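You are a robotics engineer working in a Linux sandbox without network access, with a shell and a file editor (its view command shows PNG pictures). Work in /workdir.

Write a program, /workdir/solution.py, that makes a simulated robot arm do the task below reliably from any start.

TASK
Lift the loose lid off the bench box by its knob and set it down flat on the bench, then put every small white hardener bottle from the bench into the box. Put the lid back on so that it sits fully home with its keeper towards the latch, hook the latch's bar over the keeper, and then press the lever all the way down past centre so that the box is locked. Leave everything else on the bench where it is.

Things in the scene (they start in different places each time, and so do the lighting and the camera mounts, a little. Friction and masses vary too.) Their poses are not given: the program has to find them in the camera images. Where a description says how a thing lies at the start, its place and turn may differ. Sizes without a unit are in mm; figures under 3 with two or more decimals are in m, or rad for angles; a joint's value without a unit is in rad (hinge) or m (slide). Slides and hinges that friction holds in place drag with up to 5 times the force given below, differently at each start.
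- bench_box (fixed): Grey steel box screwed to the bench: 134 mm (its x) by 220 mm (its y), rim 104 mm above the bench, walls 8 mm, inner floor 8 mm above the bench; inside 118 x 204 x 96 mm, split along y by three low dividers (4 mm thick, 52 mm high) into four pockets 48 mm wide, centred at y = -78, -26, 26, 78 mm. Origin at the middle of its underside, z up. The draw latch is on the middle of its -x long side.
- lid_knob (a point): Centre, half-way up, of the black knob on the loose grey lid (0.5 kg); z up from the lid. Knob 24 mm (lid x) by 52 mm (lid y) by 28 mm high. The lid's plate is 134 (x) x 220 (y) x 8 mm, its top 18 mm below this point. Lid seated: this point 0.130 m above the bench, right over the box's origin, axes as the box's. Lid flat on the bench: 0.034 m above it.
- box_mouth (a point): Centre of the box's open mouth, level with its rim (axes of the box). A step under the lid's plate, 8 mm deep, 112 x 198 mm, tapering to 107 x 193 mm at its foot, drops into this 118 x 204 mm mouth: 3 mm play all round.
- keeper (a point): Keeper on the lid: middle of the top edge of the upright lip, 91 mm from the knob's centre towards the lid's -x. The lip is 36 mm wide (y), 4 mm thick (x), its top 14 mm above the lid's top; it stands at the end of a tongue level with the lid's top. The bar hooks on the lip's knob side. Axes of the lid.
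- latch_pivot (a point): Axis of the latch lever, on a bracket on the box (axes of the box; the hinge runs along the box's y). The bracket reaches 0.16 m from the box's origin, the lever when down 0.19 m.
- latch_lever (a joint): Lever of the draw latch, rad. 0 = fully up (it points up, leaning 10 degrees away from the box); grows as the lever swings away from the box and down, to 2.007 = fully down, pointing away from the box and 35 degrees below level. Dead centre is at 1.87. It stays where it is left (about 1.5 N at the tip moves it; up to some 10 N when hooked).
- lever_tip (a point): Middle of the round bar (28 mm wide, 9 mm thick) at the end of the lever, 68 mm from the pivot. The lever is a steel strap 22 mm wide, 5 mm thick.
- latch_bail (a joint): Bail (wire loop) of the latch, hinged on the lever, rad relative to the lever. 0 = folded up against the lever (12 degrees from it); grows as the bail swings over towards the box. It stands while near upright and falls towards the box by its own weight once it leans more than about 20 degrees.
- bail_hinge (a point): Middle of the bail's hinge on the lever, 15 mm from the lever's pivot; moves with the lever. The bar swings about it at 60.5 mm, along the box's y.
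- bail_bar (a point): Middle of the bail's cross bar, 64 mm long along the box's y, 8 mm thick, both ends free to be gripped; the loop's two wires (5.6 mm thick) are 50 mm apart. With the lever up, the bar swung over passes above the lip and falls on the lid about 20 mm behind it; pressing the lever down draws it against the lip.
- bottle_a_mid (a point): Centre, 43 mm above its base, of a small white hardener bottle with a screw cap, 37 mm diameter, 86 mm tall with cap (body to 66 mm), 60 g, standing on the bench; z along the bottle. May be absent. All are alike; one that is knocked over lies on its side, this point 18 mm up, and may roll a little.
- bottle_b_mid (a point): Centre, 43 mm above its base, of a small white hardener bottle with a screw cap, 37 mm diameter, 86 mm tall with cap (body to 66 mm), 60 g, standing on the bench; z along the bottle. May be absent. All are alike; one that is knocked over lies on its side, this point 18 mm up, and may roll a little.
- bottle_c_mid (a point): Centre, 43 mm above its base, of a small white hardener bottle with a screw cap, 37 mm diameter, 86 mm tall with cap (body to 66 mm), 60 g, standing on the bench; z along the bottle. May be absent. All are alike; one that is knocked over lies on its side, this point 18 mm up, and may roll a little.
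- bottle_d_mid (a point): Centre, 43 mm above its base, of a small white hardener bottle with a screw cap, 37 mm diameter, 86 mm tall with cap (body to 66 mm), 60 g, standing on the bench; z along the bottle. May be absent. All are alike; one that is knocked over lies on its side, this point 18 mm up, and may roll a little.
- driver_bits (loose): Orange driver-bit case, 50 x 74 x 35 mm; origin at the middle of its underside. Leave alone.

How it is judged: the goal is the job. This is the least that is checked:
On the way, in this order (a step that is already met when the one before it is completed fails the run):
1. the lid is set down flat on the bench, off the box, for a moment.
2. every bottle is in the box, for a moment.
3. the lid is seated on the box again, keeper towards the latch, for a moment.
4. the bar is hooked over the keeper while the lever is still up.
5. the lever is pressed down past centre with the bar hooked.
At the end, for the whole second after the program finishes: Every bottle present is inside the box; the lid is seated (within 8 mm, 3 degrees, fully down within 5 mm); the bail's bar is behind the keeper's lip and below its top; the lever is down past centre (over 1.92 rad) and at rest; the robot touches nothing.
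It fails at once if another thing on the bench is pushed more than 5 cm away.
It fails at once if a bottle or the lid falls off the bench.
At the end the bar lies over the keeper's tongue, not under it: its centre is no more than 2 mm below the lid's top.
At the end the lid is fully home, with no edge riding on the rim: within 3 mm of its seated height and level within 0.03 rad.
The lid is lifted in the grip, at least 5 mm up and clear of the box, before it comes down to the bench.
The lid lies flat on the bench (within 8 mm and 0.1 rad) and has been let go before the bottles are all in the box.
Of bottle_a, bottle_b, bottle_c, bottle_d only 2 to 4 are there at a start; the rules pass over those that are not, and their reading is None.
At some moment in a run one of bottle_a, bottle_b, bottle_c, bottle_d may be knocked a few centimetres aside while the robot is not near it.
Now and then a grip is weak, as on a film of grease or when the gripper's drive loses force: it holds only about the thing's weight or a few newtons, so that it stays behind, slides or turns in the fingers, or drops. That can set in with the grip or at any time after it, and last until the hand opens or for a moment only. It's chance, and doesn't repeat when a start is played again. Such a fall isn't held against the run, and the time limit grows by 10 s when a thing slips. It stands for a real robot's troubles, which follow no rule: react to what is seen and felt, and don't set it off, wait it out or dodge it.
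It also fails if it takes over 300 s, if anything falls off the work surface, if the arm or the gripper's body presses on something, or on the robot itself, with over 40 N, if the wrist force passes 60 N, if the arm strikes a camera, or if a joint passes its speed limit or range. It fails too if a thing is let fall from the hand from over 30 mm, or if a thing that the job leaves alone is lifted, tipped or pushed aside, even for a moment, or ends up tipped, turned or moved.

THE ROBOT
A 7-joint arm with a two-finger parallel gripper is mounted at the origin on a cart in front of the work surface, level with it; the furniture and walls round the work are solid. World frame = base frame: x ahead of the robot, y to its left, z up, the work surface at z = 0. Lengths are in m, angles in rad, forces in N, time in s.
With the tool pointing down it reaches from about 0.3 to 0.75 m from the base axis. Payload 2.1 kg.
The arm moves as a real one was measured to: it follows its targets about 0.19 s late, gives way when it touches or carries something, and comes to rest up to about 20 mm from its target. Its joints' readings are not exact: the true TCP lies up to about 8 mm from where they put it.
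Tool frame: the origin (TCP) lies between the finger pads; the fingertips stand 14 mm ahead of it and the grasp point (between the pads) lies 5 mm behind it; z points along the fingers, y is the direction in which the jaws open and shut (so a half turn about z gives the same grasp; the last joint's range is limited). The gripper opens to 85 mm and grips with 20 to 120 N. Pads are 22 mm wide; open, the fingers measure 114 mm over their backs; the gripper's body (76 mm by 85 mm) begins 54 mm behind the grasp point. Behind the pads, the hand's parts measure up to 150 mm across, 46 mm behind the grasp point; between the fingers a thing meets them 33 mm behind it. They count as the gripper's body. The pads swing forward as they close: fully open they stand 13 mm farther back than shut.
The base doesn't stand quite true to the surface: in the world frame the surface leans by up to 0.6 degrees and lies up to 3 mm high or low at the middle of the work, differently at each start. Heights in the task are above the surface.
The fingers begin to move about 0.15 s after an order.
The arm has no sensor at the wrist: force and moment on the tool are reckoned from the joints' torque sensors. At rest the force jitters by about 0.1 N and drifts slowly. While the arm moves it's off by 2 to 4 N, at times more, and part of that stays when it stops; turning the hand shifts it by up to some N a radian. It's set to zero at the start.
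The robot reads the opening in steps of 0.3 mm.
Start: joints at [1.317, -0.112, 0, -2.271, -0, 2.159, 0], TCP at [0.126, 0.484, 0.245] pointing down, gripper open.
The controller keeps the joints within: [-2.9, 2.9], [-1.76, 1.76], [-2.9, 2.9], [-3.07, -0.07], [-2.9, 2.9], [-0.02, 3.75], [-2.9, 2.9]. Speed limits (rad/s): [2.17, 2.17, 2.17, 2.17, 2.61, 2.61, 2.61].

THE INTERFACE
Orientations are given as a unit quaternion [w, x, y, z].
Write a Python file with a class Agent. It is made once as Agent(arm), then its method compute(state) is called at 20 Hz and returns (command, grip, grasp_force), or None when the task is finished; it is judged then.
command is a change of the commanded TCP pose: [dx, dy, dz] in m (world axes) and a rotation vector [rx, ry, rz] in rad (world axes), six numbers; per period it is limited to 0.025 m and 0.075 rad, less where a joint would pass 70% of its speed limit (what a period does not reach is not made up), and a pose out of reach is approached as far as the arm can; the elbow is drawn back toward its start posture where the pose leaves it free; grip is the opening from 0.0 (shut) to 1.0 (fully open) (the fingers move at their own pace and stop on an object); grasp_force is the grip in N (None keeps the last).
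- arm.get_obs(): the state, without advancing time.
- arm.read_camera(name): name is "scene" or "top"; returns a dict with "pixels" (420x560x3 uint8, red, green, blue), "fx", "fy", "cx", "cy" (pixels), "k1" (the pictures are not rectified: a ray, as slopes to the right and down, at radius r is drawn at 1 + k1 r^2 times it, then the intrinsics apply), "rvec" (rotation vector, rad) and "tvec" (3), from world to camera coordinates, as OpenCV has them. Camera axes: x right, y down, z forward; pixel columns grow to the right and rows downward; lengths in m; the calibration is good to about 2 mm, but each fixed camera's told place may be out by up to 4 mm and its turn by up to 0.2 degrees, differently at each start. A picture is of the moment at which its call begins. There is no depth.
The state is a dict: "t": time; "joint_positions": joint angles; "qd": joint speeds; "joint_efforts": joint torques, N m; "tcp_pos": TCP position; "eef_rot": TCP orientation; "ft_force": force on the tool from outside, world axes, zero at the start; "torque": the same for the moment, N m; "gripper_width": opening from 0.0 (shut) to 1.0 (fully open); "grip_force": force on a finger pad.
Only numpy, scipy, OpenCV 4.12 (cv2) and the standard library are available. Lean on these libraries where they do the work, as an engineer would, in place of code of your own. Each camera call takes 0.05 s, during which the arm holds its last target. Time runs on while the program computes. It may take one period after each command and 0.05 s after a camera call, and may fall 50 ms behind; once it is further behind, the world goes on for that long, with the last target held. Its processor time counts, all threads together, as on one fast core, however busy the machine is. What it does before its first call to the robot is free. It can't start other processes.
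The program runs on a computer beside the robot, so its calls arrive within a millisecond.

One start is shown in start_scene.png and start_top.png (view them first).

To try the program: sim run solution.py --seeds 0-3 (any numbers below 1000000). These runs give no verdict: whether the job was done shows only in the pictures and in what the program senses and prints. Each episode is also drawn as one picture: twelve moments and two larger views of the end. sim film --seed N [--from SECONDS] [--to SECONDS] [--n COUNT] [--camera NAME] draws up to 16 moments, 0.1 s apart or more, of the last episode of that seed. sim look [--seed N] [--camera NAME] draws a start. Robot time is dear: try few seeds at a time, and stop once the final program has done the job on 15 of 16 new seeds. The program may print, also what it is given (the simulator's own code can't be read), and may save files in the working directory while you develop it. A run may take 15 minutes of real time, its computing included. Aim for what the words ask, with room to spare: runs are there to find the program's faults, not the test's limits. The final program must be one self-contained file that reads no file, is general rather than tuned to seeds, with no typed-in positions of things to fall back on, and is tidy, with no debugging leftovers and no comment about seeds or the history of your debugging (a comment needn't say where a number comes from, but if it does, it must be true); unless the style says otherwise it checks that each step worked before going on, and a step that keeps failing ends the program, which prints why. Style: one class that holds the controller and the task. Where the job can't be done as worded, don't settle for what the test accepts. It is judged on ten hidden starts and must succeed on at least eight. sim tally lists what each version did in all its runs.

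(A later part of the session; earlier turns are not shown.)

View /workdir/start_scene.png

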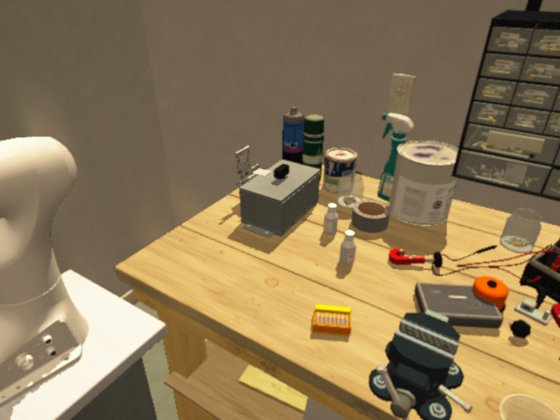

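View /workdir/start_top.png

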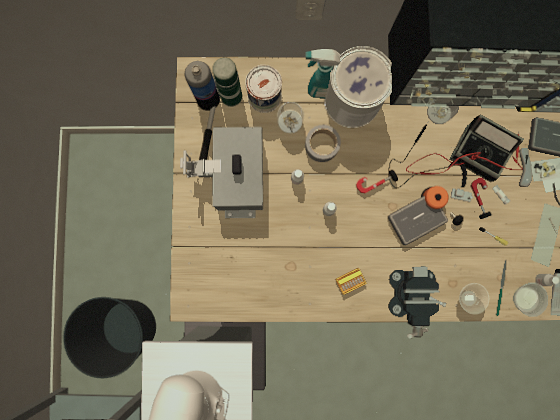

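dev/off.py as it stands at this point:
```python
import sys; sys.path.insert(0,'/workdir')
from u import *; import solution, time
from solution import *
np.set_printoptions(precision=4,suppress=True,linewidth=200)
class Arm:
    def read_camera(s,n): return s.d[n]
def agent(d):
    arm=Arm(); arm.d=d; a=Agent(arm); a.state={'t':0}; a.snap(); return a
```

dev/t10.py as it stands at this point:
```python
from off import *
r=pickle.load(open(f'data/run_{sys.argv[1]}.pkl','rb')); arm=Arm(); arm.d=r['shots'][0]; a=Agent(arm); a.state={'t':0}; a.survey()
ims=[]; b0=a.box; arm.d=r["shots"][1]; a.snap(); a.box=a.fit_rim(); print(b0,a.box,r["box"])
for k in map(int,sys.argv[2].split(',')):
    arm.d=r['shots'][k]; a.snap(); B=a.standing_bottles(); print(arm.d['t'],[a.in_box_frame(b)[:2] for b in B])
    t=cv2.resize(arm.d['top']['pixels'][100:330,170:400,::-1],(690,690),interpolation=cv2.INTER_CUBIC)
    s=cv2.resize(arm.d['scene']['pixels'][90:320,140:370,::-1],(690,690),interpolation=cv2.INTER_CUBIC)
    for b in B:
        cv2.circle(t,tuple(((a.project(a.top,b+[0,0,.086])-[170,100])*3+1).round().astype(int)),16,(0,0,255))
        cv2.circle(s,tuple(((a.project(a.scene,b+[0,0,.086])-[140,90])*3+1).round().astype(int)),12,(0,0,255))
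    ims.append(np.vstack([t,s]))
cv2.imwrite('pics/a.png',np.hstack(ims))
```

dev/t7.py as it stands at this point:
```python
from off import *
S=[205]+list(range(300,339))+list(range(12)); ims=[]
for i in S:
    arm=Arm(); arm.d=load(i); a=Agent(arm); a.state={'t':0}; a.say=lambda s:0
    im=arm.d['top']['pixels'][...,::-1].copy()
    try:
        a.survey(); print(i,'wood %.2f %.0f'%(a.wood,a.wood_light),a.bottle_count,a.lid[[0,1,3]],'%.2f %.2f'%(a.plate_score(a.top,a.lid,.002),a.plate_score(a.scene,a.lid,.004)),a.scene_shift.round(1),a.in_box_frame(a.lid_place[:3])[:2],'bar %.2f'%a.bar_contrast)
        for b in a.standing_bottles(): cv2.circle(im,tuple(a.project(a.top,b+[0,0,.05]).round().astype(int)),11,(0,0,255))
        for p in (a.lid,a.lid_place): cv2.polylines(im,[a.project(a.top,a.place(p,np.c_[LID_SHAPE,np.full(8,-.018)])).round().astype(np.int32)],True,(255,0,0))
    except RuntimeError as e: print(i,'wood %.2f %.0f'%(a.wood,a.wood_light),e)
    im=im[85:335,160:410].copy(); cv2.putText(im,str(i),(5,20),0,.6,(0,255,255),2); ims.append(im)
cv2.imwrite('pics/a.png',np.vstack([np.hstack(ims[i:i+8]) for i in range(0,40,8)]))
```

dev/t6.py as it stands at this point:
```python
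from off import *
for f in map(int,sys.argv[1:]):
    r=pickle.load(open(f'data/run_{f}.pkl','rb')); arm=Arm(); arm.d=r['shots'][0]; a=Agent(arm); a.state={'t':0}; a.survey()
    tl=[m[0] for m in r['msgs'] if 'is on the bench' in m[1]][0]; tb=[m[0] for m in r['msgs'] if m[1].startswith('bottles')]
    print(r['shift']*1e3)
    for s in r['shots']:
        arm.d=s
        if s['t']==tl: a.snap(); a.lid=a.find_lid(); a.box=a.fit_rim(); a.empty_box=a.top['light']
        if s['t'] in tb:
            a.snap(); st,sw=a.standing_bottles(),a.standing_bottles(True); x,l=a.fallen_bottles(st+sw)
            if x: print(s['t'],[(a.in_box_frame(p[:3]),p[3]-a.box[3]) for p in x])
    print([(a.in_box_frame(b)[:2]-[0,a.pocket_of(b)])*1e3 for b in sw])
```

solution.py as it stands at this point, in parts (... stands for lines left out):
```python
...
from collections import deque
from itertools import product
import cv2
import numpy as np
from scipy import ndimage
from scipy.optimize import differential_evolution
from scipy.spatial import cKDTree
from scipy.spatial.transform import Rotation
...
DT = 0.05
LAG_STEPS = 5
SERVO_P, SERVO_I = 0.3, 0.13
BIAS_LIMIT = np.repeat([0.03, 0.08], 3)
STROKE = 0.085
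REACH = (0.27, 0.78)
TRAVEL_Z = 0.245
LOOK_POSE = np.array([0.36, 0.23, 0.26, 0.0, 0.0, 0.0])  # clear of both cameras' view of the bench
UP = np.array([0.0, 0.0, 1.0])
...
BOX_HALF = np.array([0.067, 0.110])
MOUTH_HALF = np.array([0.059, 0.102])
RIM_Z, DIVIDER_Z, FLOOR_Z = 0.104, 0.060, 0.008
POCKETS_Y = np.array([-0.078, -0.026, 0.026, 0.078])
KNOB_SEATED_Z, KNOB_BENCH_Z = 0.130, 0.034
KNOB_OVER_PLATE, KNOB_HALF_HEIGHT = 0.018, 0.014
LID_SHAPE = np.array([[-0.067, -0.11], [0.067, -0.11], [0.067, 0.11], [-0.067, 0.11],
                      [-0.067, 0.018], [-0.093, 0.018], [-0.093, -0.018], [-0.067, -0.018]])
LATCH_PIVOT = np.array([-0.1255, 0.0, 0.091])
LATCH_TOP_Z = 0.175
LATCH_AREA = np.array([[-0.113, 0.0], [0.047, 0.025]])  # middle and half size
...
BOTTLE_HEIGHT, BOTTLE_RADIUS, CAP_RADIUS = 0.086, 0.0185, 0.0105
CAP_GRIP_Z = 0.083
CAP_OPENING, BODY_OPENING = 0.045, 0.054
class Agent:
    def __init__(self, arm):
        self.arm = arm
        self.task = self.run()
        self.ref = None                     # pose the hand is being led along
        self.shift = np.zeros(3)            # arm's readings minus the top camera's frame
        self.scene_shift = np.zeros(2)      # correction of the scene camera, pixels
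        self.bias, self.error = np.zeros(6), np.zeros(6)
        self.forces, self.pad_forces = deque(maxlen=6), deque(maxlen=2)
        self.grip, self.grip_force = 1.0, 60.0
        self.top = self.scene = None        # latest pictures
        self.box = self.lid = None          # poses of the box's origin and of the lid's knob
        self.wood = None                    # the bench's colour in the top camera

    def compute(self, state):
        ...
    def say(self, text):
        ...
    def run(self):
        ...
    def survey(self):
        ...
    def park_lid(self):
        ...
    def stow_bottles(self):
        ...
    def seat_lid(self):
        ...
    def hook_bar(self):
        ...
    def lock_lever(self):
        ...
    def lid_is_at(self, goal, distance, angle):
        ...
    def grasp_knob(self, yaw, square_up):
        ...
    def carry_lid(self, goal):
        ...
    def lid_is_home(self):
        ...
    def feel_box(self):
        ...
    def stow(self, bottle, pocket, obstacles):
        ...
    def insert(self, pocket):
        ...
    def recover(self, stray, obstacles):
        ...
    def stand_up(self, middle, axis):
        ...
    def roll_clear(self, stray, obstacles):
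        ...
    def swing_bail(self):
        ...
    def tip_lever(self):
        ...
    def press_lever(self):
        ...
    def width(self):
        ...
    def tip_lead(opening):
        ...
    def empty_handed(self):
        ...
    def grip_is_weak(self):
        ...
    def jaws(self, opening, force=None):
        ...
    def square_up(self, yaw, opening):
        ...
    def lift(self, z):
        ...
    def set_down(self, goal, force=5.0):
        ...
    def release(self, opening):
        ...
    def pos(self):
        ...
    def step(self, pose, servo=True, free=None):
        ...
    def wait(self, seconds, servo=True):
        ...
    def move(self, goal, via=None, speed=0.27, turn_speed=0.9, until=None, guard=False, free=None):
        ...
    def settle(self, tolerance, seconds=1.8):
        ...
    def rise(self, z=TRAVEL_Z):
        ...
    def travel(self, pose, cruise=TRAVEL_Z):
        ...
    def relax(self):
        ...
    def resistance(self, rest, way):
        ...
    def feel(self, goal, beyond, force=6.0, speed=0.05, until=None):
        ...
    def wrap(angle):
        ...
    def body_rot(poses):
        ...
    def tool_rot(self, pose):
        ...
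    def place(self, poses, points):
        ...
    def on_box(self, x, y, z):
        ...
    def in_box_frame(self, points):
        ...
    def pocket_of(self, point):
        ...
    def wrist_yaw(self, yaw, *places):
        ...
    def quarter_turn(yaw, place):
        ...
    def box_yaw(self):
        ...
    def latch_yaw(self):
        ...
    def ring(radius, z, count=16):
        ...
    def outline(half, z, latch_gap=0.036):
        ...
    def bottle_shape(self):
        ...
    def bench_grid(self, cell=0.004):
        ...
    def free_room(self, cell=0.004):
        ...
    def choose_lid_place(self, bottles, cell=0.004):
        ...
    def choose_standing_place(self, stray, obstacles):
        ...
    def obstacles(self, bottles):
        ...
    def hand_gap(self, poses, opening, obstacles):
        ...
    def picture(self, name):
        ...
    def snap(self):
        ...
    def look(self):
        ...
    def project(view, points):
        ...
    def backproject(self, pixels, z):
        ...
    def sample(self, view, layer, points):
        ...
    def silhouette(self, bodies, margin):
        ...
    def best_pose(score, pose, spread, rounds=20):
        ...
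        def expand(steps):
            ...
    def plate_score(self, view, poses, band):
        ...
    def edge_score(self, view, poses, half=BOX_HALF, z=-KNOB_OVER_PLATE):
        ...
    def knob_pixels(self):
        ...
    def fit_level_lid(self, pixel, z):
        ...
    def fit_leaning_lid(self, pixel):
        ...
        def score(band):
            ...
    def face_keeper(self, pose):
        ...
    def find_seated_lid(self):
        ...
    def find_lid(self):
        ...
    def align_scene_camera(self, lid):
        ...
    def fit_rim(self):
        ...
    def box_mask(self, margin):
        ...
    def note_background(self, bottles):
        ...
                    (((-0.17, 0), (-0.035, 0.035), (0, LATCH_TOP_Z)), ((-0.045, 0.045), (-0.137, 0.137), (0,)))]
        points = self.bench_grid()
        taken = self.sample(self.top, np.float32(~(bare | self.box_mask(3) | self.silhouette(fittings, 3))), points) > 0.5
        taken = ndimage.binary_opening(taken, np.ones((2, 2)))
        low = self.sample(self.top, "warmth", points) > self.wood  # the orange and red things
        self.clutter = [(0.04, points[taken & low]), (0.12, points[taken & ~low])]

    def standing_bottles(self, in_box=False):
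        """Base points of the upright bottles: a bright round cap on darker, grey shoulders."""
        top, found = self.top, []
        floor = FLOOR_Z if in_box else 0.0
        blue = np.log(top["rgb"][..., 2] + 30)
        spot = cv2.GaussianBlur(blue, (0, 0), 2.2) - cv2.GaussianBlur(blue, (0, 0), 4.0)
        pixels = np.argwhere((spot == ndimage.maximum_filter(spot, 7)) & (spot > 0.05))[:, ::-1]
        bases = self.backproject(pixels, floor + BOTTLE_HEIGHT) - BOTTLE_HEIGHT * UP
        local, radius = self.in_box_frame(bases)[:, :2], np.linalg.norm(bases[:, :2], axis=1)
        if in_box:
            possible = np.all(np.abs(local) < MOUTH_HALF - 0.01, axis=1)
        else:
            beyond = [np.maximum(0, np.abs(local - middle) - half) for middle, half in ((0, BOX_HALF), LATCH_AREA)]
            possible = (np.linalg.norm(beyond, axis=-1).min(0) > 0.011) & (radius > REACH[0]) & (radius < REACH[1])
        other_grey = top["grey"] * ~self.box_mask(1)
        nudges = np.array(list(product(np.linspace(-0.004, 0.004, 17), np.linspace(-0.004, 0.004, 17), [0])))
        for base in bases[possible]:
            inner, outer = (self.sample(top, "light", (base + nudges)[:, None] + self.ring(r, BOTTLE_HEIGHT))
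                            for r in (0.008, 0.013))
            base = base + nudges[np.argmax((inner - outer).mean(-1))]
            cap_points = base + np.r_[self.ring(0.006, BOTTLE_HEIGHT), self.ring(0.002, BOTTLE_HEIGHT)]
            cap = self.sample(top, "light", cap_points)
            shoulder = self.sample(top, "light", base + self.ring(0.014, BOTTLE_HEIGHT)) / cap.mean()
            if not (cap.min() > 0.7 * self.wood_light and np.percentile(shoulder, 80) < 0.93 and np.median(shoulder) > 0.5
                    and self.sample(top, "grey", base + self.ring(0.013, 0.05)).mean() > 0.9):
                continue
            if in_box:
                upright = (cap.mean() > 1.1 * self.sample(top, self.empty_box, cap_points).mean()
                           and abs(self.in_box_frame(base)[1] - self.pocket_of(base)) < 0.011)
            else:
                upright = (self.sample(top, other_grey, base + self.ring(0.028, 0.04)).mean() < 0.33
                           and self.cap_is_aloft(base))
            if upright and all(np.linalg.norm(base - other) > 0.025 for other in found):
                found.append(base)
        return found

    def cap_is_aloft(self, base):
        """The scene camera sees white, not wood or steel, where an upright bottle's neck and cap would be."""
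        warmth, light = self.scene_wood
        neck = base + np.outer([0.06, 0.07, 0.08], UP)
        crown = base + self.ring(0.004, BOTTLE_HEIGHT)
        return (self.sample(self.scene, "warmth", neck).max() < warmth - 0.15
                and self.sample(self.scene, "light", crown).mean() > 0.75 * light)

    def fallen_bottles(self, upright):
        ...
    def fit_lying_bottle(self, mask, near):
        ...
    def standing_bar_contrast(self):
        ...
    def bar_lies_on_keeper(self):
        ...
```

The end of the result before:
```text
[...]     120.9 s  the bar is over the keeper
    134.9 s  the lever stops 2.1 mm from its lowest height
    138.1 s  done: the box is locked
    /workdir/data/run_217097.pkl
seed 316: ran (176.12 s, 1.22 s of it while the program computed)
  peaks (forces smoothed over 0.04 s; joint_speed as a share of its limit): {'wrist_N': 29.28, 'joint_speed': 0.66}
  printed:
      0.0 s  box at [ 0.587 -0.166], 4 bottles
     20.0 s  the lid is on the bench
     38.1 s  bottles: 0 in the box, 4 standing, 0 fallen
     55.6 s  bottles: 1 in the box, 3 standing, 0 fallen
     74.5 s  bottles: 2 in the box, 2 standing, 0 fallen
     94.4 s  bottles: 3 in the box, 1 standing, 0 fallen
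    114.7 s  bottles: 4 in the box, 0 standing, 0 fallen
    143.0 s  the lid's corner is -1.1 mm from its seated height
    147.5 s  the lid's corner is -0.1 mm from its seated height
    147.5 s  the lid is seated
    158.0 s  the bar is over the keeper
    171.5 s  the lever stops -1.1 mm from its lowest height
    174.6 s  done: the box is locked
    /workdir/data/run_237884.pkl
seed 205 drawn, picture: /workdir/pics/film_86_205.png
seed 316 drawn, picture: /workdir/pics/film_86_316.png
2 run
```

```bash
cd /workdir && cat > dev/t11.py <<'E'
from off import *
import glob
def feats(self,in_box):
    top=self.top; out=[]; floor=FLOOR_Z*in_box
    blue = np.log(top["rgb"][..., 2] + 30)
    spot = cv2.GaussianBlur(blue, (0, 0), 2.2) - cv2.GaussianBlur(blue, (0, 0), 4.0)
    pixels = np.argwhere((spot == ndimage.maximum_filter(spot, 7)) & (spot > 0.04))[:, ::-1]
    bases = self.backproject(pixels, floor+BOTTLE_HEIGHT) - BOTTLE_HEIGHT * UP
    local, radius = self.in_box_frame(bases)[:, :2], np.linalg.norm(bases[:, :2], axis=1)
    if in_box: ok = np.all(np.abs(local) < MOUTH_HALF - 0.01, axis=1)
    else:
        beyond = [np.maximum(0, np.abs(local - middle) - half) for middle, half in ((0, BOX_HALF), LATCH_AREA)]
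        ok = (np.linalg.norm(beyond, axis=-1).min(0) > 0.011) & (radius > REACH[0]) & (radius < REACH[1])
    other_grey = top["grey"] * ~self.box_mask(1)
    nudges = np.array(list(product(np.linspace(-0.004, 0.004, 17), np.linspace(-0.004, 0.004, 17), [0])))
    for base,px in zip(bases[ok],pixels[ok]):
        inner, outer = (self.sample(top, "light", (base + nudges)[:, None] + self.ring(r, BOTTLE_HEIGHT)) for r in (0.008, 0.013))
        base = base + nudges[np.argmax((inner - outer).mean(-1))]
        cp = base + np.r_[self.ring(0.006, BOTTLE_HEIGHT), self.ring(0.002, BOTTLE_HEIGHT)]
        cap = self.sample(top, "light", cp)
        shoulder = self.sample(top, "light", base + self.ring(0.014, BOTTLE_HEIGHT)) / cap.mean()
        w,l=self.scene_wood
        out.append([*self.in_box_frame(base)[:2],spot[px[1],px[0]],cap.min()/self.wood_light,np.percentile(shoulder,80),np.median(shoulder),self.sample(top, "grey", base + self.ring(0.013, 0.05)).mean(),
          cap.mean()/self.sample(top,self.empty_box,cp).mean() if in_box else self.sample(top, other_grey, base + self.ring(0.028, 0.04)).mean(),
          w-self.sample(self.scene,'warmth',base+np.outer([.06,.07,.08],UP)).max(),self.sample(self.scene,'light',base+self.ring(.004,.086)).mean()/l])
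    return out
R=[]
for f in sorted(glob.glob('data/run_*.pkl')):
    r=pickle.load(open(f,'rb')); arm=Arm(); arm.d=r['shots'][0]; a=Agent(arm); a.state={'t':0}; a.say=lambda s:0; a.survey()
    tl=[m[0] for m in r['msgs'] if 'is on the bench' in m[1]]; tb={m[0]:m[1] for m in r['msgs'] if m[1].startswith('bottles')}
    if not tl: continue
    for s in r['shots']:
        arm.d=s
        if s['t']==tl[0]: a.snap(); a.lid=a.find_lid(); a.box=a.fit_rim(); a.empty_box=a.top['light']
        if s['t'] in tb:
            a.snap(); st,sw=a.standing_bottles(),a.standing_bottles(True)
            if f'{len(st)} standing' not in tb[s['t']]: print('DIFF',f,s['t'],tb[s['t']],len(st))
            for ib,B in ((0,st),(1,sw)):
                for x in feats(a,ib): R.append([int(f[9:15])/1e3,s['t'],ib,any(np.linalg.norm(a.in_box_frame(b)[:2]-x[:2])<.003 for b in B)]+x)
R=np.array(R); np.set_printoptions(precision=2,threshold=100000)
print('run t inbox ok x y spot cap sh80 shmed grey ring/gain warm crown')
for ib in (0,1):
    P=R[(R[:,2]==ib)&(R[:,3]==1)]; print(ib,len(P)); print(np.percentile(P,[0,3,10,50,90,97,100],axis=0))
    N=R[(R[:,2]==ib)&(R[:,3]==0)]
    ok=np.c_[N[:,6]>.05,N[:,7]>.7,N[:,8]<.93,N[:,9]>.5,N[:,10]>.9]
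    ok=np.c_[ok,N[:,11]>1.1] if ib else np.c_[ok,N[:,11]<.33,N[:,12]>.15,N[:,13]>.75]
    N=N[(~ok).sum(1)<=1]; print('one test from passing'); print(N[:60])
print(R[(R[:,0]==217.097)&(R[:,2]==1)&(R[:,3]==1)])
E
python3 dev/t11.py; python3 dev/t10.py 217097 3,4,5 >/dev/null
```

View /workdir/pics/a.png

```text
run t inbox ok x y spot cap sh80 shmed grey ring/gain warm crown
0 90
[[198.86  37.81   0.     1.     0.1   -0.2    0.15   1.23   0.7    0.6    0.91   0.     0.31   1.34]
 [198.86  37.81   0.     1.     0.12  -0.19   0.15   1.24   0.72   0.6    0.98   0.     0.31   1.37]
 [221.76  37.96   0.     1.     0.14  -0.18   0.15   1.3    0.74   0.64   1.     0.     0.32   1.47]
 [230.19  55.57   0.     1.     0.23  -0.07   0.16   1.38   0.77   0.72   1.     0.     0.36   1.57]
 [254.84  96.78   0.     1.     0.31   0.01   0.19   1.41   0.85   0.74   1.     0.     0.39   1.85]
 [264.73 135.07   0.     1.     0.32   0.05   0.22   1.41   0.86   0.76   1.     0.     0.4    1.88]
 [264.73 173.24   0.     1.     0.33   0.07   0.23   1.44   0.87   0.76   1.     0.26   0.4    1.89]]
one test from passing
[[198.86  37.97   0.     0.    -0.54  -0.29   0.08   0.93   0.86   0.75   1.     1.     0.37   1.15]
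 [198.86  37.97   0.     0.     0.5   -0.36   0.08   0.79   0.9    0.9    0.28   0.31   0.33   0.75]
 [198.86  54.2    0.     0.    -0.55  -0.28   0.09   0.9    0.9    0.74   1.     1.     0.37   1.17]
 [198.86  73.04   0.     0.    -0.54  -0.28   0.08   0.88   0.9    0.77   1.     1.     0.37   1.15]
 [217.1   38.49   0.     0.     0.31   0.04   0.08   0.8    0.85   0.82   0.     0.13   0.43   1.05]
 [217.1   38.49   0.     0.    -0.49  -0.61   0.12   0.72   0.75   0.7    0.91   0.98   0.38   1.55]
 [217.1   58.58   0.     0.     0.31   0.04   0.08   0.8    0.86   0.82   0.     0.13   0.42   1.05]
 [217.1   78.37   0.     0.     0.31   0.04   0.08   0.8    0.85   0.82   0.     0.01   0.42   1.05]
 [217.1   78.37   0.     0.    -0.49  -0.61   0.11   0.71   0.75   0.7    0.92   0.92   0.39   1.56]
 [222.27  38.52   0.     0.    -0.56  -0.32   0.09   0.87   0.9    0.77   1.     1.     0.36   0.88]
 [222.27  76.82   0.     0.     0.19  -0.1    0.14   1.29   0.78   0.73   0.45   0.21   0.33   1.09]
 [222.27  76.82   0.     0.    -0.56  -0.32   0.1    0.91   0.92   0.77   1.     1.     0.36   0.91]
 [222.27  96.78   0.     0.     0.19  -0.1    0.13   1.2    0.8    0.73   0.44   0.22   0.31   1.09]
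 [222.27 116.13   0.     0.     0.19  -0.1    0.13   1.21   0.81   0.73   0.44   0.22   0.31   1.08]
 [222.27 136.6    0.     0.     0.19  -0.1    0.13   1.21   0.81   0.73   0.44   0.21   0.3    1.08]
 [222.27 188.98   0.     0.    -0.56  -0.31   0.09   0.9    0.9    0.78   1.     1.     0.36   0.89]
 [225.5   53.27   0.     0.    -0.63  -0.24   0.09   0.86   0.9    0.75   1.     1.     0.38   1.02]
 [225.5   62.17   0.     0.    -0.63  -0.23   0.09   0.82   0.9    0.77   1.     1.     0.38   0.77]
 [225.5   82.12   0.     0.    -0.64  -0.23   0.09   0.82   0.91   0.76   1.     1.     0.37   0.91]
 [227.07 128.09   0.     0.    -0.54  -0.34   0.11   0.82   0.91   0.73   1.     1.     0.35   0.84]
 [228.49  37.81   0.     0.    -0.62  -0.17   0.13   0.75   0.91   0.63   1.     1.     0.39   0.79]
 [228.49  37.81   0.     0.    -0.59  -0.23   0.1    0.89   0.9    0.77   1.     1.     0.4    1.09]
 [228.49  57.01   0.     0.    -0.62  -0.17   0.12   0.78   0.9    0.71   1.     1.     0.39   0.79]
 [228.49  76.4    0.     0.    -0.62  -0.17   0.13   0.79   0.89   0.66   1.     1.     0.38   0.79]
 [228.49  97.03   0.     0.    -0.62  -0.17   0.12   0.78   0.9    0.7    1.     1.     0.4    0.79]
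 [228.49 116.72   0.     0.    -0.63  -0.17   0.12   0.73   0.92   0.64   1.     1.     0.38   0.79]
 [231.89  37.85   0.     0.    -0.47  -0.24   0.12   0.77   0.9    0.59   1.     1.     0.39   0.85]
 [231.89  60.4    0.     0.    -0.59  -0.14   0.13   0.97   0.92   0.79   1.     1.     0.4    0.84]
 [231.89  60.4    0.     0.    -0.48  -0.25   0.11   0.71   0.87   0.6    1.     1.     0.39   0.85]
 [231.89  79.74   0.     0.    -0.59  -0.14   0.13   0.95   0.93   0.76   1.     1.     0.39   0.84]
 [231.89 110.5    0.     0.    -0.46  -0.21   0.17   0.74   0.93   0.7    1.     1.     0.4    0.86]
 [231.89 110.5    0.     0.    -0.47  -0.24   0.12   0.77   0.9    0.61   1.     1.     0.4    0.85]
 [231.89 127.26   0.     0.     0.21  -0.16   0.12   1.16   0.84   0.79   0.47   0.19   0.41   1.19]
 [231.89 127.26   0.     0.    -0.48  -0.25   0.12   0.7    0.92   0.6    1.     1.     0.4    0.84]
 [231.89 148.53   0.     0.    -0.47  -0.24   0.12   0.79   0.89   0.61   1.     1.     0.39   0.85]
 [231.89 148.53   0.     0.    -0.7   -0.6    0.13   0.75   0.77   0.6    1.     1.     0.39   0.87]
 [235.41  54.35   0.     0.    -0.54  -0.27   0.16   1.04   0.9    0.65   1.     0.98   0.4    0.81]
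 [235.41  54.35   0.     0.    -0.62  -0.29   0.17   0.92   0.9    0.52   1.     1.     0.39   0.81]
 [235.41  70.08   0.     0.    -0.54  -0.27   0.16   1.05   0.92   0.63   1.     0.94   0.39   0.81]
 [235.41  70.08   0.     0.    -0.62  -0.29   0.16   0.91   0.91   0.54   1.     1.     0.38   0.81]
 [235.41  70.08   0.     0.    -0.58  -0.35   0.09   0.79   0.92   0.78   1.     1.     0.39   1.14]
 [235.41  86.96   0.     0.    -0.61  -0.27   0.16   0.94   0.87   0.59   1.     1.     0.4    0.81]
 [235.41  86.96   0.     0.    -0.54  -0.26   0.16   1.01   0.87   0.59   1.     0.95   0.38   0.82]
 [235.41  86.96   0.     0.    -0.58  -0.32   0.1    0.79   0.92   0.78   1.     1.     0.39   0.81]
 [235.41 106.51   0.     0.     0.16   0.11   0.1    0.85   0.92   0.73   0.46   0.2    0.31   1.21]
 [235.41 106.51   0.     0.    -0.54  -0.28   0.16   1.03   0.82   0.64   1.     0.96   0.4    0.81]
 [235.41 106.51   0.     0.    -0.62  -0.29   0.17   1.03   0.88   0.58   1.     1.     0.39   0.81]
 [235.41 123.59   0.     0.     0.16   0.11   0.1    0.83   0.92   0.74   0.45   0.15   0.31   1.2 ]
 [235.41 123.59   0.     0.    -0.54  -0.27   0.16   1.06   0.88   0.63   1.     0.94   0.39   0.82]
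 [235.41 123.59   0.     0.    -0.62  -0.29   0.16   1.     0.89   0.65   1.     1.     0.39   0.81]
 [235.41 123.59   0.     0.    -0.58  -0.35   0.09   0.8    0.91   0.78   1.     1.     0.38   1.16]
 [235.41 142.93   0.     0.    -0.54  -0.27   0.16   1.05   0.86   0.66   1.     0.97   0.39   0.81]
 [235.41 142.93   0.     0.    -0.62  -0.29   0.17   1.07   0.87   0.59   1.     1.     0.39   0.8 ]
 [235.41 142.93   0.     0.    -0.58  -0.34   0.09   0.78   0.92   0.77   1.     1.     0.39   1.14]
 [235.41 173.24   0.     0.     0.16   0.11   0.1    0.85   0.92   0.73   0.46   0.18   0.31   1.21]
 [235.41 173.24   0.     0.    -0.54  -0.26   0.16   1.04   0.91   0.64   1.     0.97   0.39   0.82]
 [235.41 173.24   0.     0.    -0.61  -0.27   0.15   0.98   0.89   0.68   1.     1.     0.39   0.79]
 [235.41 173.24   0.     0.    -0.58  -0.34   0.09   0.75   0.9    0.79   1.     1.     0.4    0.81]
 [235.41 193.29   0.     0.     0.16   0.11   0.1    0.85   0.92   0.73   0.46   0.18   0.31   1.2 ]
 [235.41 193.29   0.     0.    -0.54  -0.27   0.16   1.05   0.86   0.6    1.     0.97   0.39   0.81]]
1 87
[[198.86  54.2    1.     1.    -0.02  -0.08   0.14   1.12   0.55   0.53   1.     1.2    0.32   0.47]
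 [198.86  57.27   1.     1.    -0.    -0.08   0.14   1.16   0.6    0.56   1.     1.23   0.33   1.16]
 [220.2   74.15   1.     1.    -0.    -0.08   0.14   1.21   0.64   0.58   1.     1.28   0.34   1.31]
 [231.89 110.5    1.     1.     0.    -0.03   0.19   1.37   0.71   0.63   1.     1.43   0.38   1.57]
 [254.84 177.43   1.     1.     0.     0.07   0.24   1.41   0.8    0.72   1.     2.09   0.49   1.73]
 [264.73 193.29   1.     1.     0.     0.08   0.24   1.41   0.84   0.76   1.     2.11   0.5    1.75]
 [264.73 193.29   1.     1.     0.     0.08   0.28   1.42   0.85   0.76   1.     2.23   0.57   1.76]]
one test from passing
[[198.86  37.97   1.     0.    -0.02   0.05   0.16   1.04   0.8    0.58   1.     1.     0.49   0.47]
 [198.86  54.2    1.     0.    -0.02   0.05   0.15   1.05   0.8    0.58   1.     1.     0.38   0.47]
 [198.86  73.04   1.     0.    -0.02   0.05   0.15   1.05   0.8    0.58   1.     1.     0.38   0.47]
 [198.86  92.74   1.     0.    -0.02   0.05   0.15   1.05   0.8    0.58   1.     1.     0.38   0.47]
 [231.89 110.5    1.     0.    -0.     0.06   0.12   1.21   0.98   0.77   1.     1.38   0.49   1.46]
 [231.89 110.5    1.     0.    -0.01   0.02   0.09   1.08   1.04   0.95   1.     1.31   0.44   1.09]
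 [231.89 110.5    1.     0.    -0.    -0.01   0.17   1.17   0.75   0.59   1.     2.67   0.37   1.11]
 [231.89 148.53   1.     0.     0.04   0.07   0.18   1.22   0.94   0.62   1.     1.82   0.54   0.48]
 [231.89 148.53   1.     0.     0.01   0.07   0.16   1.18   0.97   0.9    1.     1.94   0.57   0.47]
 [235.41  54.35   1.     0.     0.03  -0.     0.1    0.79   0.78   0.73   1.     1.     0.56   0.7 ]
 [235.41  54.35   1.     0.     0.02  -0.05   0.1    0.77   0.76   0.72   1.     1.     0.55   0.73]
 [235.41  70.08   1.     0.     0.03  -0.     0.1    0.79   0.79   0.72   1.     1.     0.56   0.7 ]
 [235.41  70.08   1.     0.    -0.02  -0.02   0.17   1.36   0.97   0.82   1.     2.     0.41   1.7 ]
 [235.41  70.08   1.     0.     0.04  -0.05   0.1    0.86   0.79   0.7    1.     1.     0.55   0.7 ]
 [235.41  86.96   1.     0.     0.03  -0.     0.1    0.8    0.77   0.72   1.     1.     0.55   0.71]
 [235.41  86.96   1.     0.     0.02  -0.05   0.1    0.8    0.77   0.71   1.     1.     0.55   0.73]
 [235.41 106.51   1.     0.     0.03  -0.     0.1    0.8    0.78   0.72   1.     1.     0.55   0.71]
 [235.41 106.51   1.     0.     0.02  -0.05   0.1    0.81   0.77   0.71   1.     1.     0.55   0.73]
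 [235.41 123.59   1.     0.     0.03   0.     0.1    0.72   0.91   0.74   1.     1.     0.55   0.69]
 [237.88  38.11   1.     0.    -0.04   0.04   0.06   0.74   0.92   0.88   1.     1.     0.54   0.46]
 [237.88  55.57   1.     0.    -0.04   0.04   0.06   0.74   0.91   0.88   1.     1.     0.54   0.46]
 [237.88  74.54   1.     0.    -0.04   0.04   0.06   0.74   0.91   0.89   1.     1.     0.54   0.46]
 [237.88  94.44   1.     0.    -0.04   0.04   0.06   0.74   0.91   0.88   1.     1.     0.54   0.46]
 [237.88 114.65   1.     0.    -0.04   0.04   0.06   0.74   0.91   0.88   1.     1.     0.54   0.46]
 [254.84  58.04   1.     0.     0.03  -0.05   0.09   1.05   0.88   0.72   1.     1.     0.4    0.76]
 [254.84  77.33   1.     0.     0.03  -0.05   0.09   1.05   0.89   0.72   1.     1.     0.4    0.76]
 [254.84  77.33   1.     0.     0.03  -0.07   0.08   1.04   0.92   0.72   1.     0.99   0.41   1.11]
 [254.84  97.68   1.     0.     0.03   0.     0.1    0.99   0.9    0.72   1.     1.     0.39   0.72]
 [254.84  97.68   1.     0.     0.03  -0.05   0.09   1.05   0.88   0.72   1.     1.     0.4    0.82]
 [254.84  97.68   1.     0.     0.03  -0.07   0.08   1.04   0.93   0.72   1.     0.99   0.4    1.11]
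 [264.73  37.87   1.     0.    -0.02   0.05   0.14   0.99   0.86   0.7    1.     1.     0.53   0.31]
 [264.73  57.47   1.     0.    -0.02   0.05   0.13   0.99   0.86   0.7    1.     1.     0.49   0.31]
 [264.73  57.47   1.     0.    -0.02   0.     0.13   1.03   0.9    0.75   1.     1.     0.5    0.32]
 [264.73  76.28   1.     0.    -0.02   0.05   0.13   0.99   0.86   0.7    1.     1.     0.49   0.31]
 [264.73  76.28   1.     0.    -0.02   0.     0.12   1.03   0.9    0.75   1.     1.     0.51   0.32]
 [264.73  76.28   1.     0.    -0.02  -0.09   0.09   1.05   0.9    0.73   1.     1.     0.5    0.65]
 [264.73  76.28   1.     0.     0.04  -0.08   0.1    1.04   0.92   0.75   1.     1.     0.51   0.66]
 [264.73  96.41   1.     0.    -0.02   0.05   0.13   0.99   0.86   0.69   1.     1.     0.49   0.31]
 [264.73  96.41   1.     0.    -0.02   0.     0.12   1.02   0.9    0.75   1.     1.     0.47   0.31]
 [264.73  96.41   1.     0.    -0.02  -0.05   0.11   1.06   0.91   0.8    1.     1.     0.53   0.31]
 [264.73  96.41   1.     0.    -0.02  -0.09   0.09   1.04   0.91   0.73   1.     1.     0.5    0.65]
 [264.73  96.41   1.     0.     0.04  -0.08   0.1    1.04   0.91   0.75   1.     1.     0.5    0.83]]
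[[217.1   58.58   1.     1.    -0.     0.08   0.16   1.14   0.76   0.72   1.     1.66   0.37   1.14]
 [217.1   78.37   1.     1.    -0.     0.08   0.17   1.15   0.74   0.71   1.     1.68   0.36   1.18]
 [217.1   78.37   1.     1.     0.     0.02   0.14   1.12   0.76   0.72   1.     1.56   0.35   1.06]]
```

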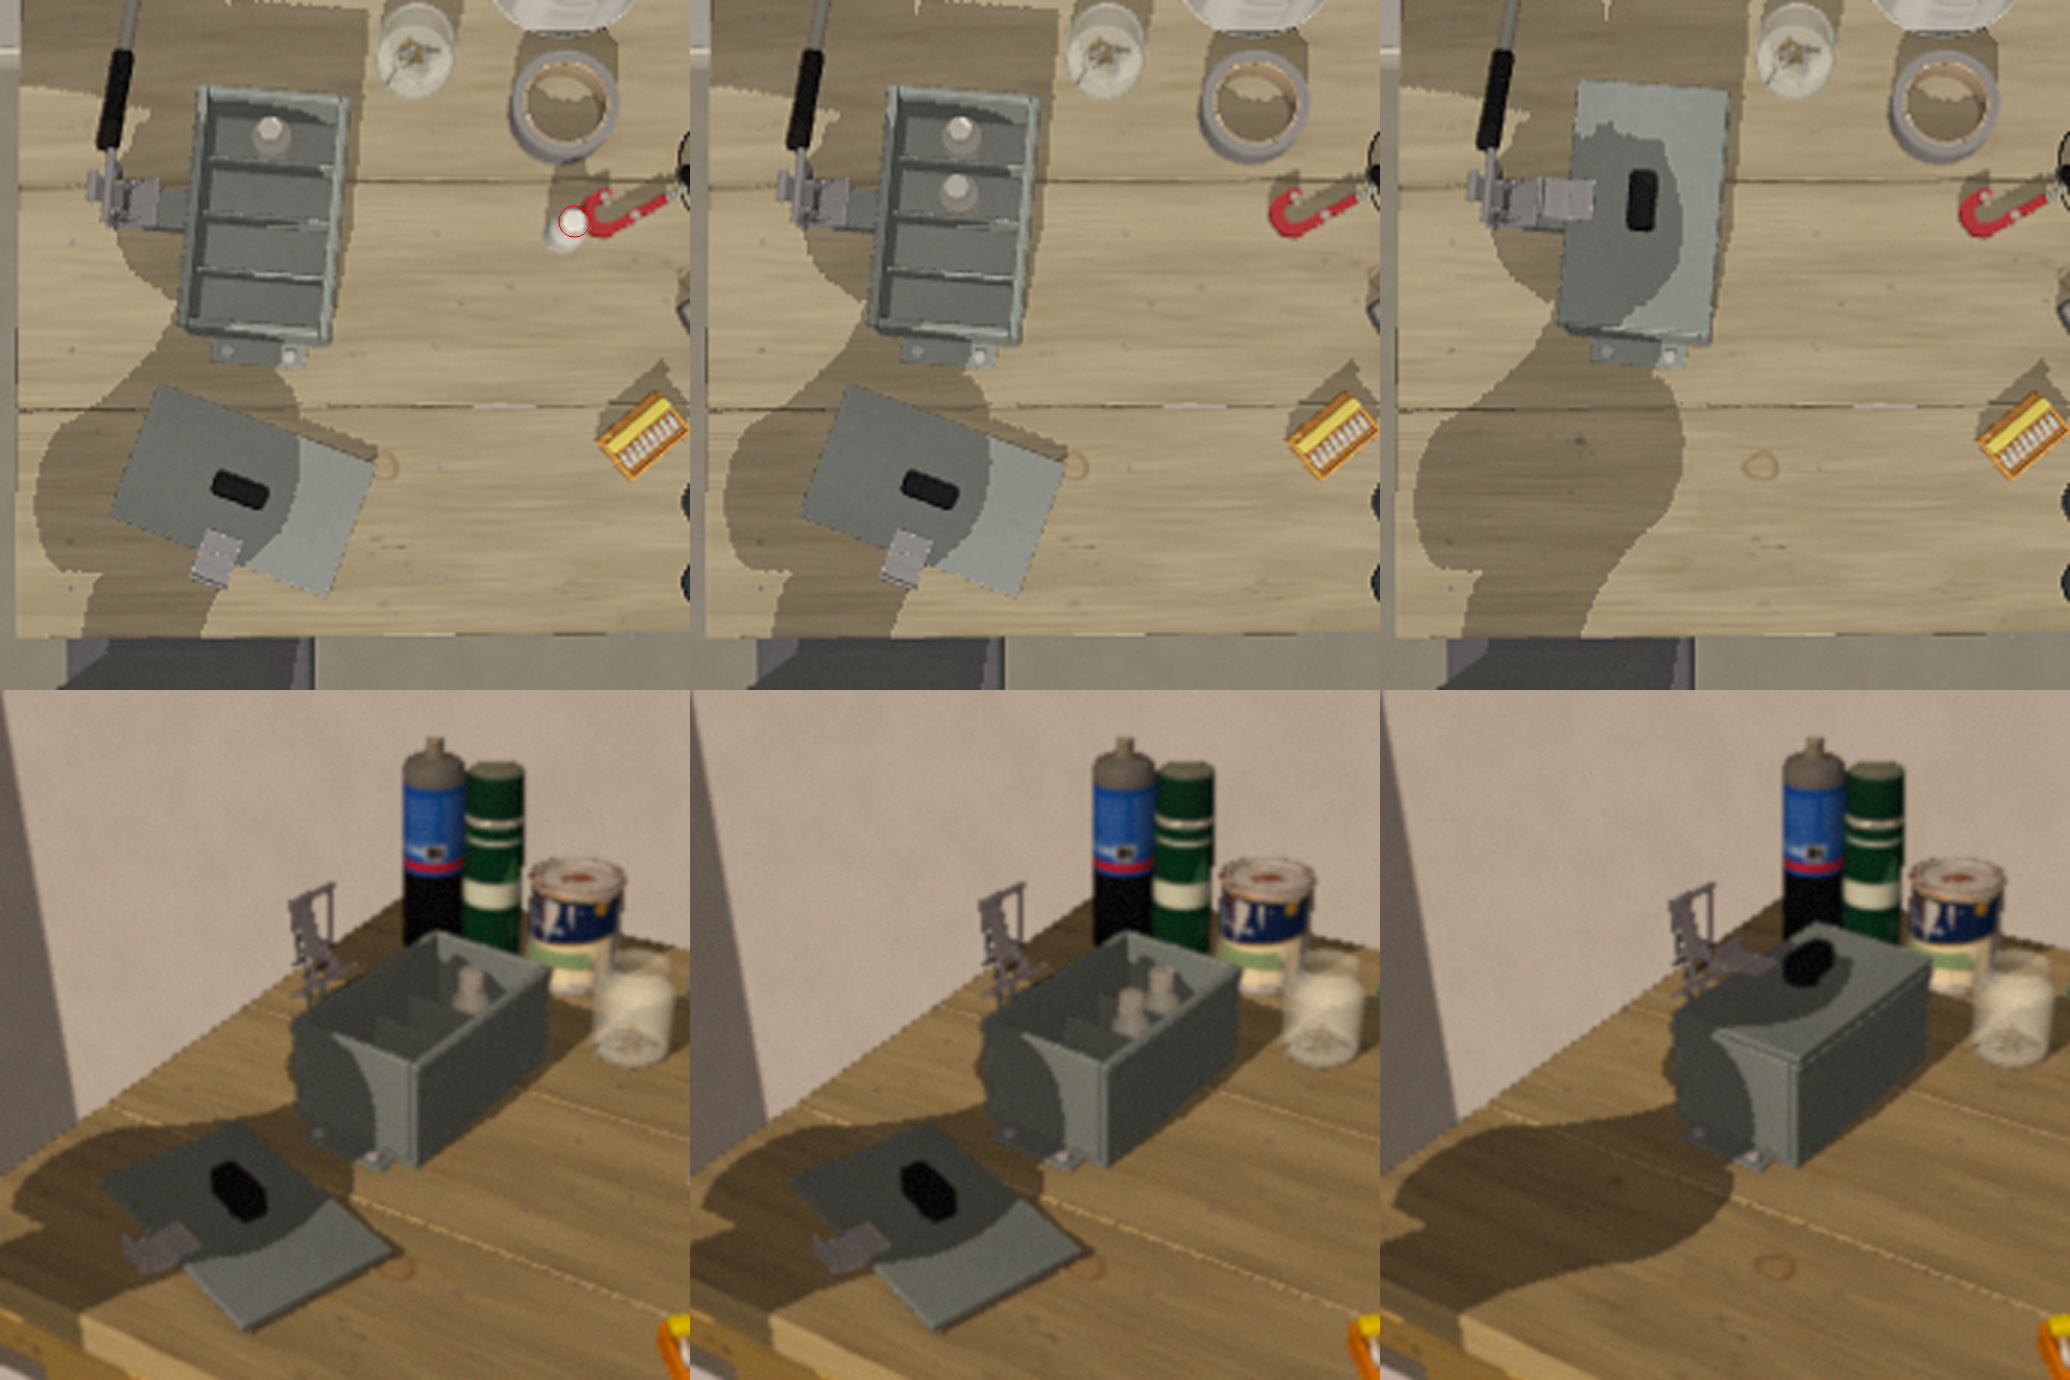

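```bash
cd /workdir && python3 - <<'E'
s=open('solution.py').read()
s=s.replace("(spot > 0.05))","(spot > 0.08))").replace('''cap.min() > 0.7 * self.wood_light and np.percentile(shoulder, 80) < 0.93 and np.median(shoulder) > 0.5
                    and self''','''cap.min() > 0.9 * self.wood_light and np.percentile(shoulder, 80) < 0.92
                    and np.median(shoulder) > 0.42 and self''').replace(".mean() > 0.75 * light",".mean() > 0.8 * light")
s=s.replace('''        self.wood = None                    # the bench's colour in the top camera
''','''        self.wood = self.scene_wood = None  # the bench's colour in each camera
''')
open('solution.py','w').write(s)
E
python3 dev/t7.py | awk '{print $1,$5}' | tr '\n' ';'; echo; python3 dev/t11.py | grep -A8 -E '^DIFF|^[01] [0-9]+$'; python3 dev/t6.py 231893 235408 225499 264726 254845 198860 > /tmp/new.txt; diff /tmp/old.txt /tmp/new.txt && echo same; awk 'length>125' solution.py; grep -n "def standing_bottles" -A48 solution.py
```

```text
205 2;300 4;301 4;302 4;303 3;304 4;305 4;306 3;307 2;308 3;309 4;310 3;311 2;312 2;313 2;314 3;315 4;316 4;317 3;318 4;319 2;320 3;321 2;322 3;323 3;324 4;325 4;326 3;327 3;328 3;329 4;330 2;331 4;332 3;333 2;334 3;335 2;336 2;337 2;338 2;0 4;1 2;2 4;3 2;4 3;5 2;6 4;7 3;8 3;9 4;10 4;11 4;
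0 90
[[198.86  37.81   0.     1.     0.1   -0.2    0.15   1.23   0.7    0.6    0.91   0.     0.31   1.34]
 [198.86  37.81   0.     1.     0.12  -0.19   0.15   1.24   0.72   0.6    0.98   0.     0.31   1.37]
 [221.76  37.96   0.     1.     0.14  -0.18   0.15   1.3    0.74   0.64   1.     0.     0.32   1.47]
 [230.19  55.57   0.     1.     0.23  -0.07   0.16   1.38   0.77   0.72   1.     0.     0.36   1.57]
 [254.84  96.78   0.     1.     0.31   0.01   0.19   1.41   0.85   0.74   1.     0.     0.39   1.85]
 [264.73 135.07   0.     1.     0.32   0.05   0.22   1.41   0.86   0.76   1.     0.     0.4    1.88]
 [264.73 173.24   0.     1.     0.33   0.07   0.23   1.44   0.87   0.76   1.     0.26   0.4    1.89]]
one test from passing
--
1 87
[[198.86  54.2    1.     1.    -0.02  -0.08   0.14   1.12   0.55   0.53   1.     1.2    0.32   0.47]
 [198.86  57.27   1.     1.    -0.    -0.08   0.14   1.16   0.6    0.56   1.     1.23   0.33   1.16]
 [220.2   74.15   1.     1.    -0.    -0.08   0.14   1.21   0.64   0.58   1.     1.28   0.34   1.31]
 [231.89 110.5    1.     1.     0.    -0.03   0.19   1.37   0.71   0.63   1.     1.43   0.38   1.57]
 [254.84 177.43   1.     1.     0.     0.07   0.24   1.41   0.8    0.72   1.     2.09   0.49   1.73]
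 [264.73 193.29   1.     1.     0.     0.08   0.24   1.41   0.84   0.76   1.     2.11   0.5    1.75]
 [264.73 193.29   1.     1.     0.     0.08   0.28   1.42   0.85   0.76   1.     2.23   0.57   1.76]]
one test from passing
same
881:    def standing_bottles(self, in_box=False):
882-        """Base points of the upright bottles: a bright round cap on darker, grey shoulders."""
883-        top, found = self.top, []
884-        floor = FLOOR_Z if in_box else 0.0
885-        blue = np.log(top["rgb"][..., 2] + 30)
886-        spot = cv2.GaussianBlur(blue, (0, 0), 2.2) - cv2.GaussianBlur(blue, (0, 0), 4.0)
887-        pixels = np.argwhere((spot == ndimage.maximum_filter(spot, 7)) & (spot > 0.08))[:, ::-1]
888-        bases = self.backproject(pixels, floor + BOTTLE_HEIGHT) - BOTTLE_HEIGHT * UP
889-        local, radius = self.in_box_frame(bases)[:, :2], np.linalg.norm(bases[:, :2], axis=1)
890-        if in_box:
891-            possible = np.all(np.abs(local) < MOUTH_HALF - 0.01, axis=1)
892-        else:
893-            beyond = [np.maximum(0, np.abs(local - middle) - half) for middle, half in ((0, BOX_HALF), LATCH_AREA)]
894-            possible = (np.linalg.norm(beyond, axis=-1).min(0) > 0.011) & (radius > REACH[0]) & (radius < REACH[1])
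895-        other_grey = top["grey"] * ~self.box_mask(1)
896-        nudges = np.array(list(product(np.linspace(-0.004, 0.004, 17), np.linspace(-0.004, 0.004, 17), [0])))
897-        for base in bases[possible]:
898-            inner, outer = (self.sample(top, "light", (base + nudges)[:, None] + self.ring(r, BOTTLE_HEIGHT))
899-                            for r in (0.008, 0.013))
900-            base = base + nudges[np.argmax((inner - outer).mean(-1))]
901-            cap_points = base + np.r_[self.ring(0.006, BOTTLE_HEIGHT), self.ring(0.002, BOTTLE_HEIGHT)]
902-            cap = self.sample(top, "light", cap_points)
903-            shoulder = self.sample(top, "light", base + self.ring(0.014, BOTTLE_HEIGHT)) / cap.mean()
904-            if not (cap.min() > 0.9 * self.wood_light and np.percentile(shoulder, 80) < 0.92
905-                    and np.median(shoulder) > 0.42 and self.sample(top, "grey", base + self.ring(0.013, 0.05)).mean() > 0.9):
906-                continue
907-            if in_box:
908-                upright = (cap.mean() > 1.1 * self.sample(top, self.empty_box, cap_points).mean()
909-                           and abs(self.in_box_frame(base)[1] - self.pocket_of(base)) < 0.011)
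910-            else:
911-                upright = (self.sample(top, other_grey, base + self.ring(0.028, 0.04)).mean() < 0.33
912-                           and self.cap_is_aloft(base))
913-            if upright and all(np.linalg.norm(base - other) > 0.025 for other in found):
914-                found.append(base)
915-        return found
916-
917-    def cap_is_aloft(self, base):
918-        """The scene camera sees white, not wood or steel, where an upright bottle's neck and cap would be."""
919-        warmth, light = self.scene_wood
920-        neck = base + np.outer([0.06, 0.07, 0.08], UP)
921-        crown = base + self.ring(0.004, BOTTLE_HEIGHT)
922-        return (self.sample(self.scene, "warmth", neck).max() < warmth - 0.15
923-                and self.sample(self.scene, "light", crown).mean() > 0.8 * light)
924-
925-    def fallen_bottles(self, upright):
926-        """Poses of bottles lying on the bench or askew on the box, and points of those lying safely in a pocket."""
927-        top = self.top
928-        brighter = self.box_mask(0) & (top["light"] > 1.13 * self.empty_box)
929-        if len(upright) >= self.bottle_count:  # none seems missing, so a shifting shadow must not pass for one
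```

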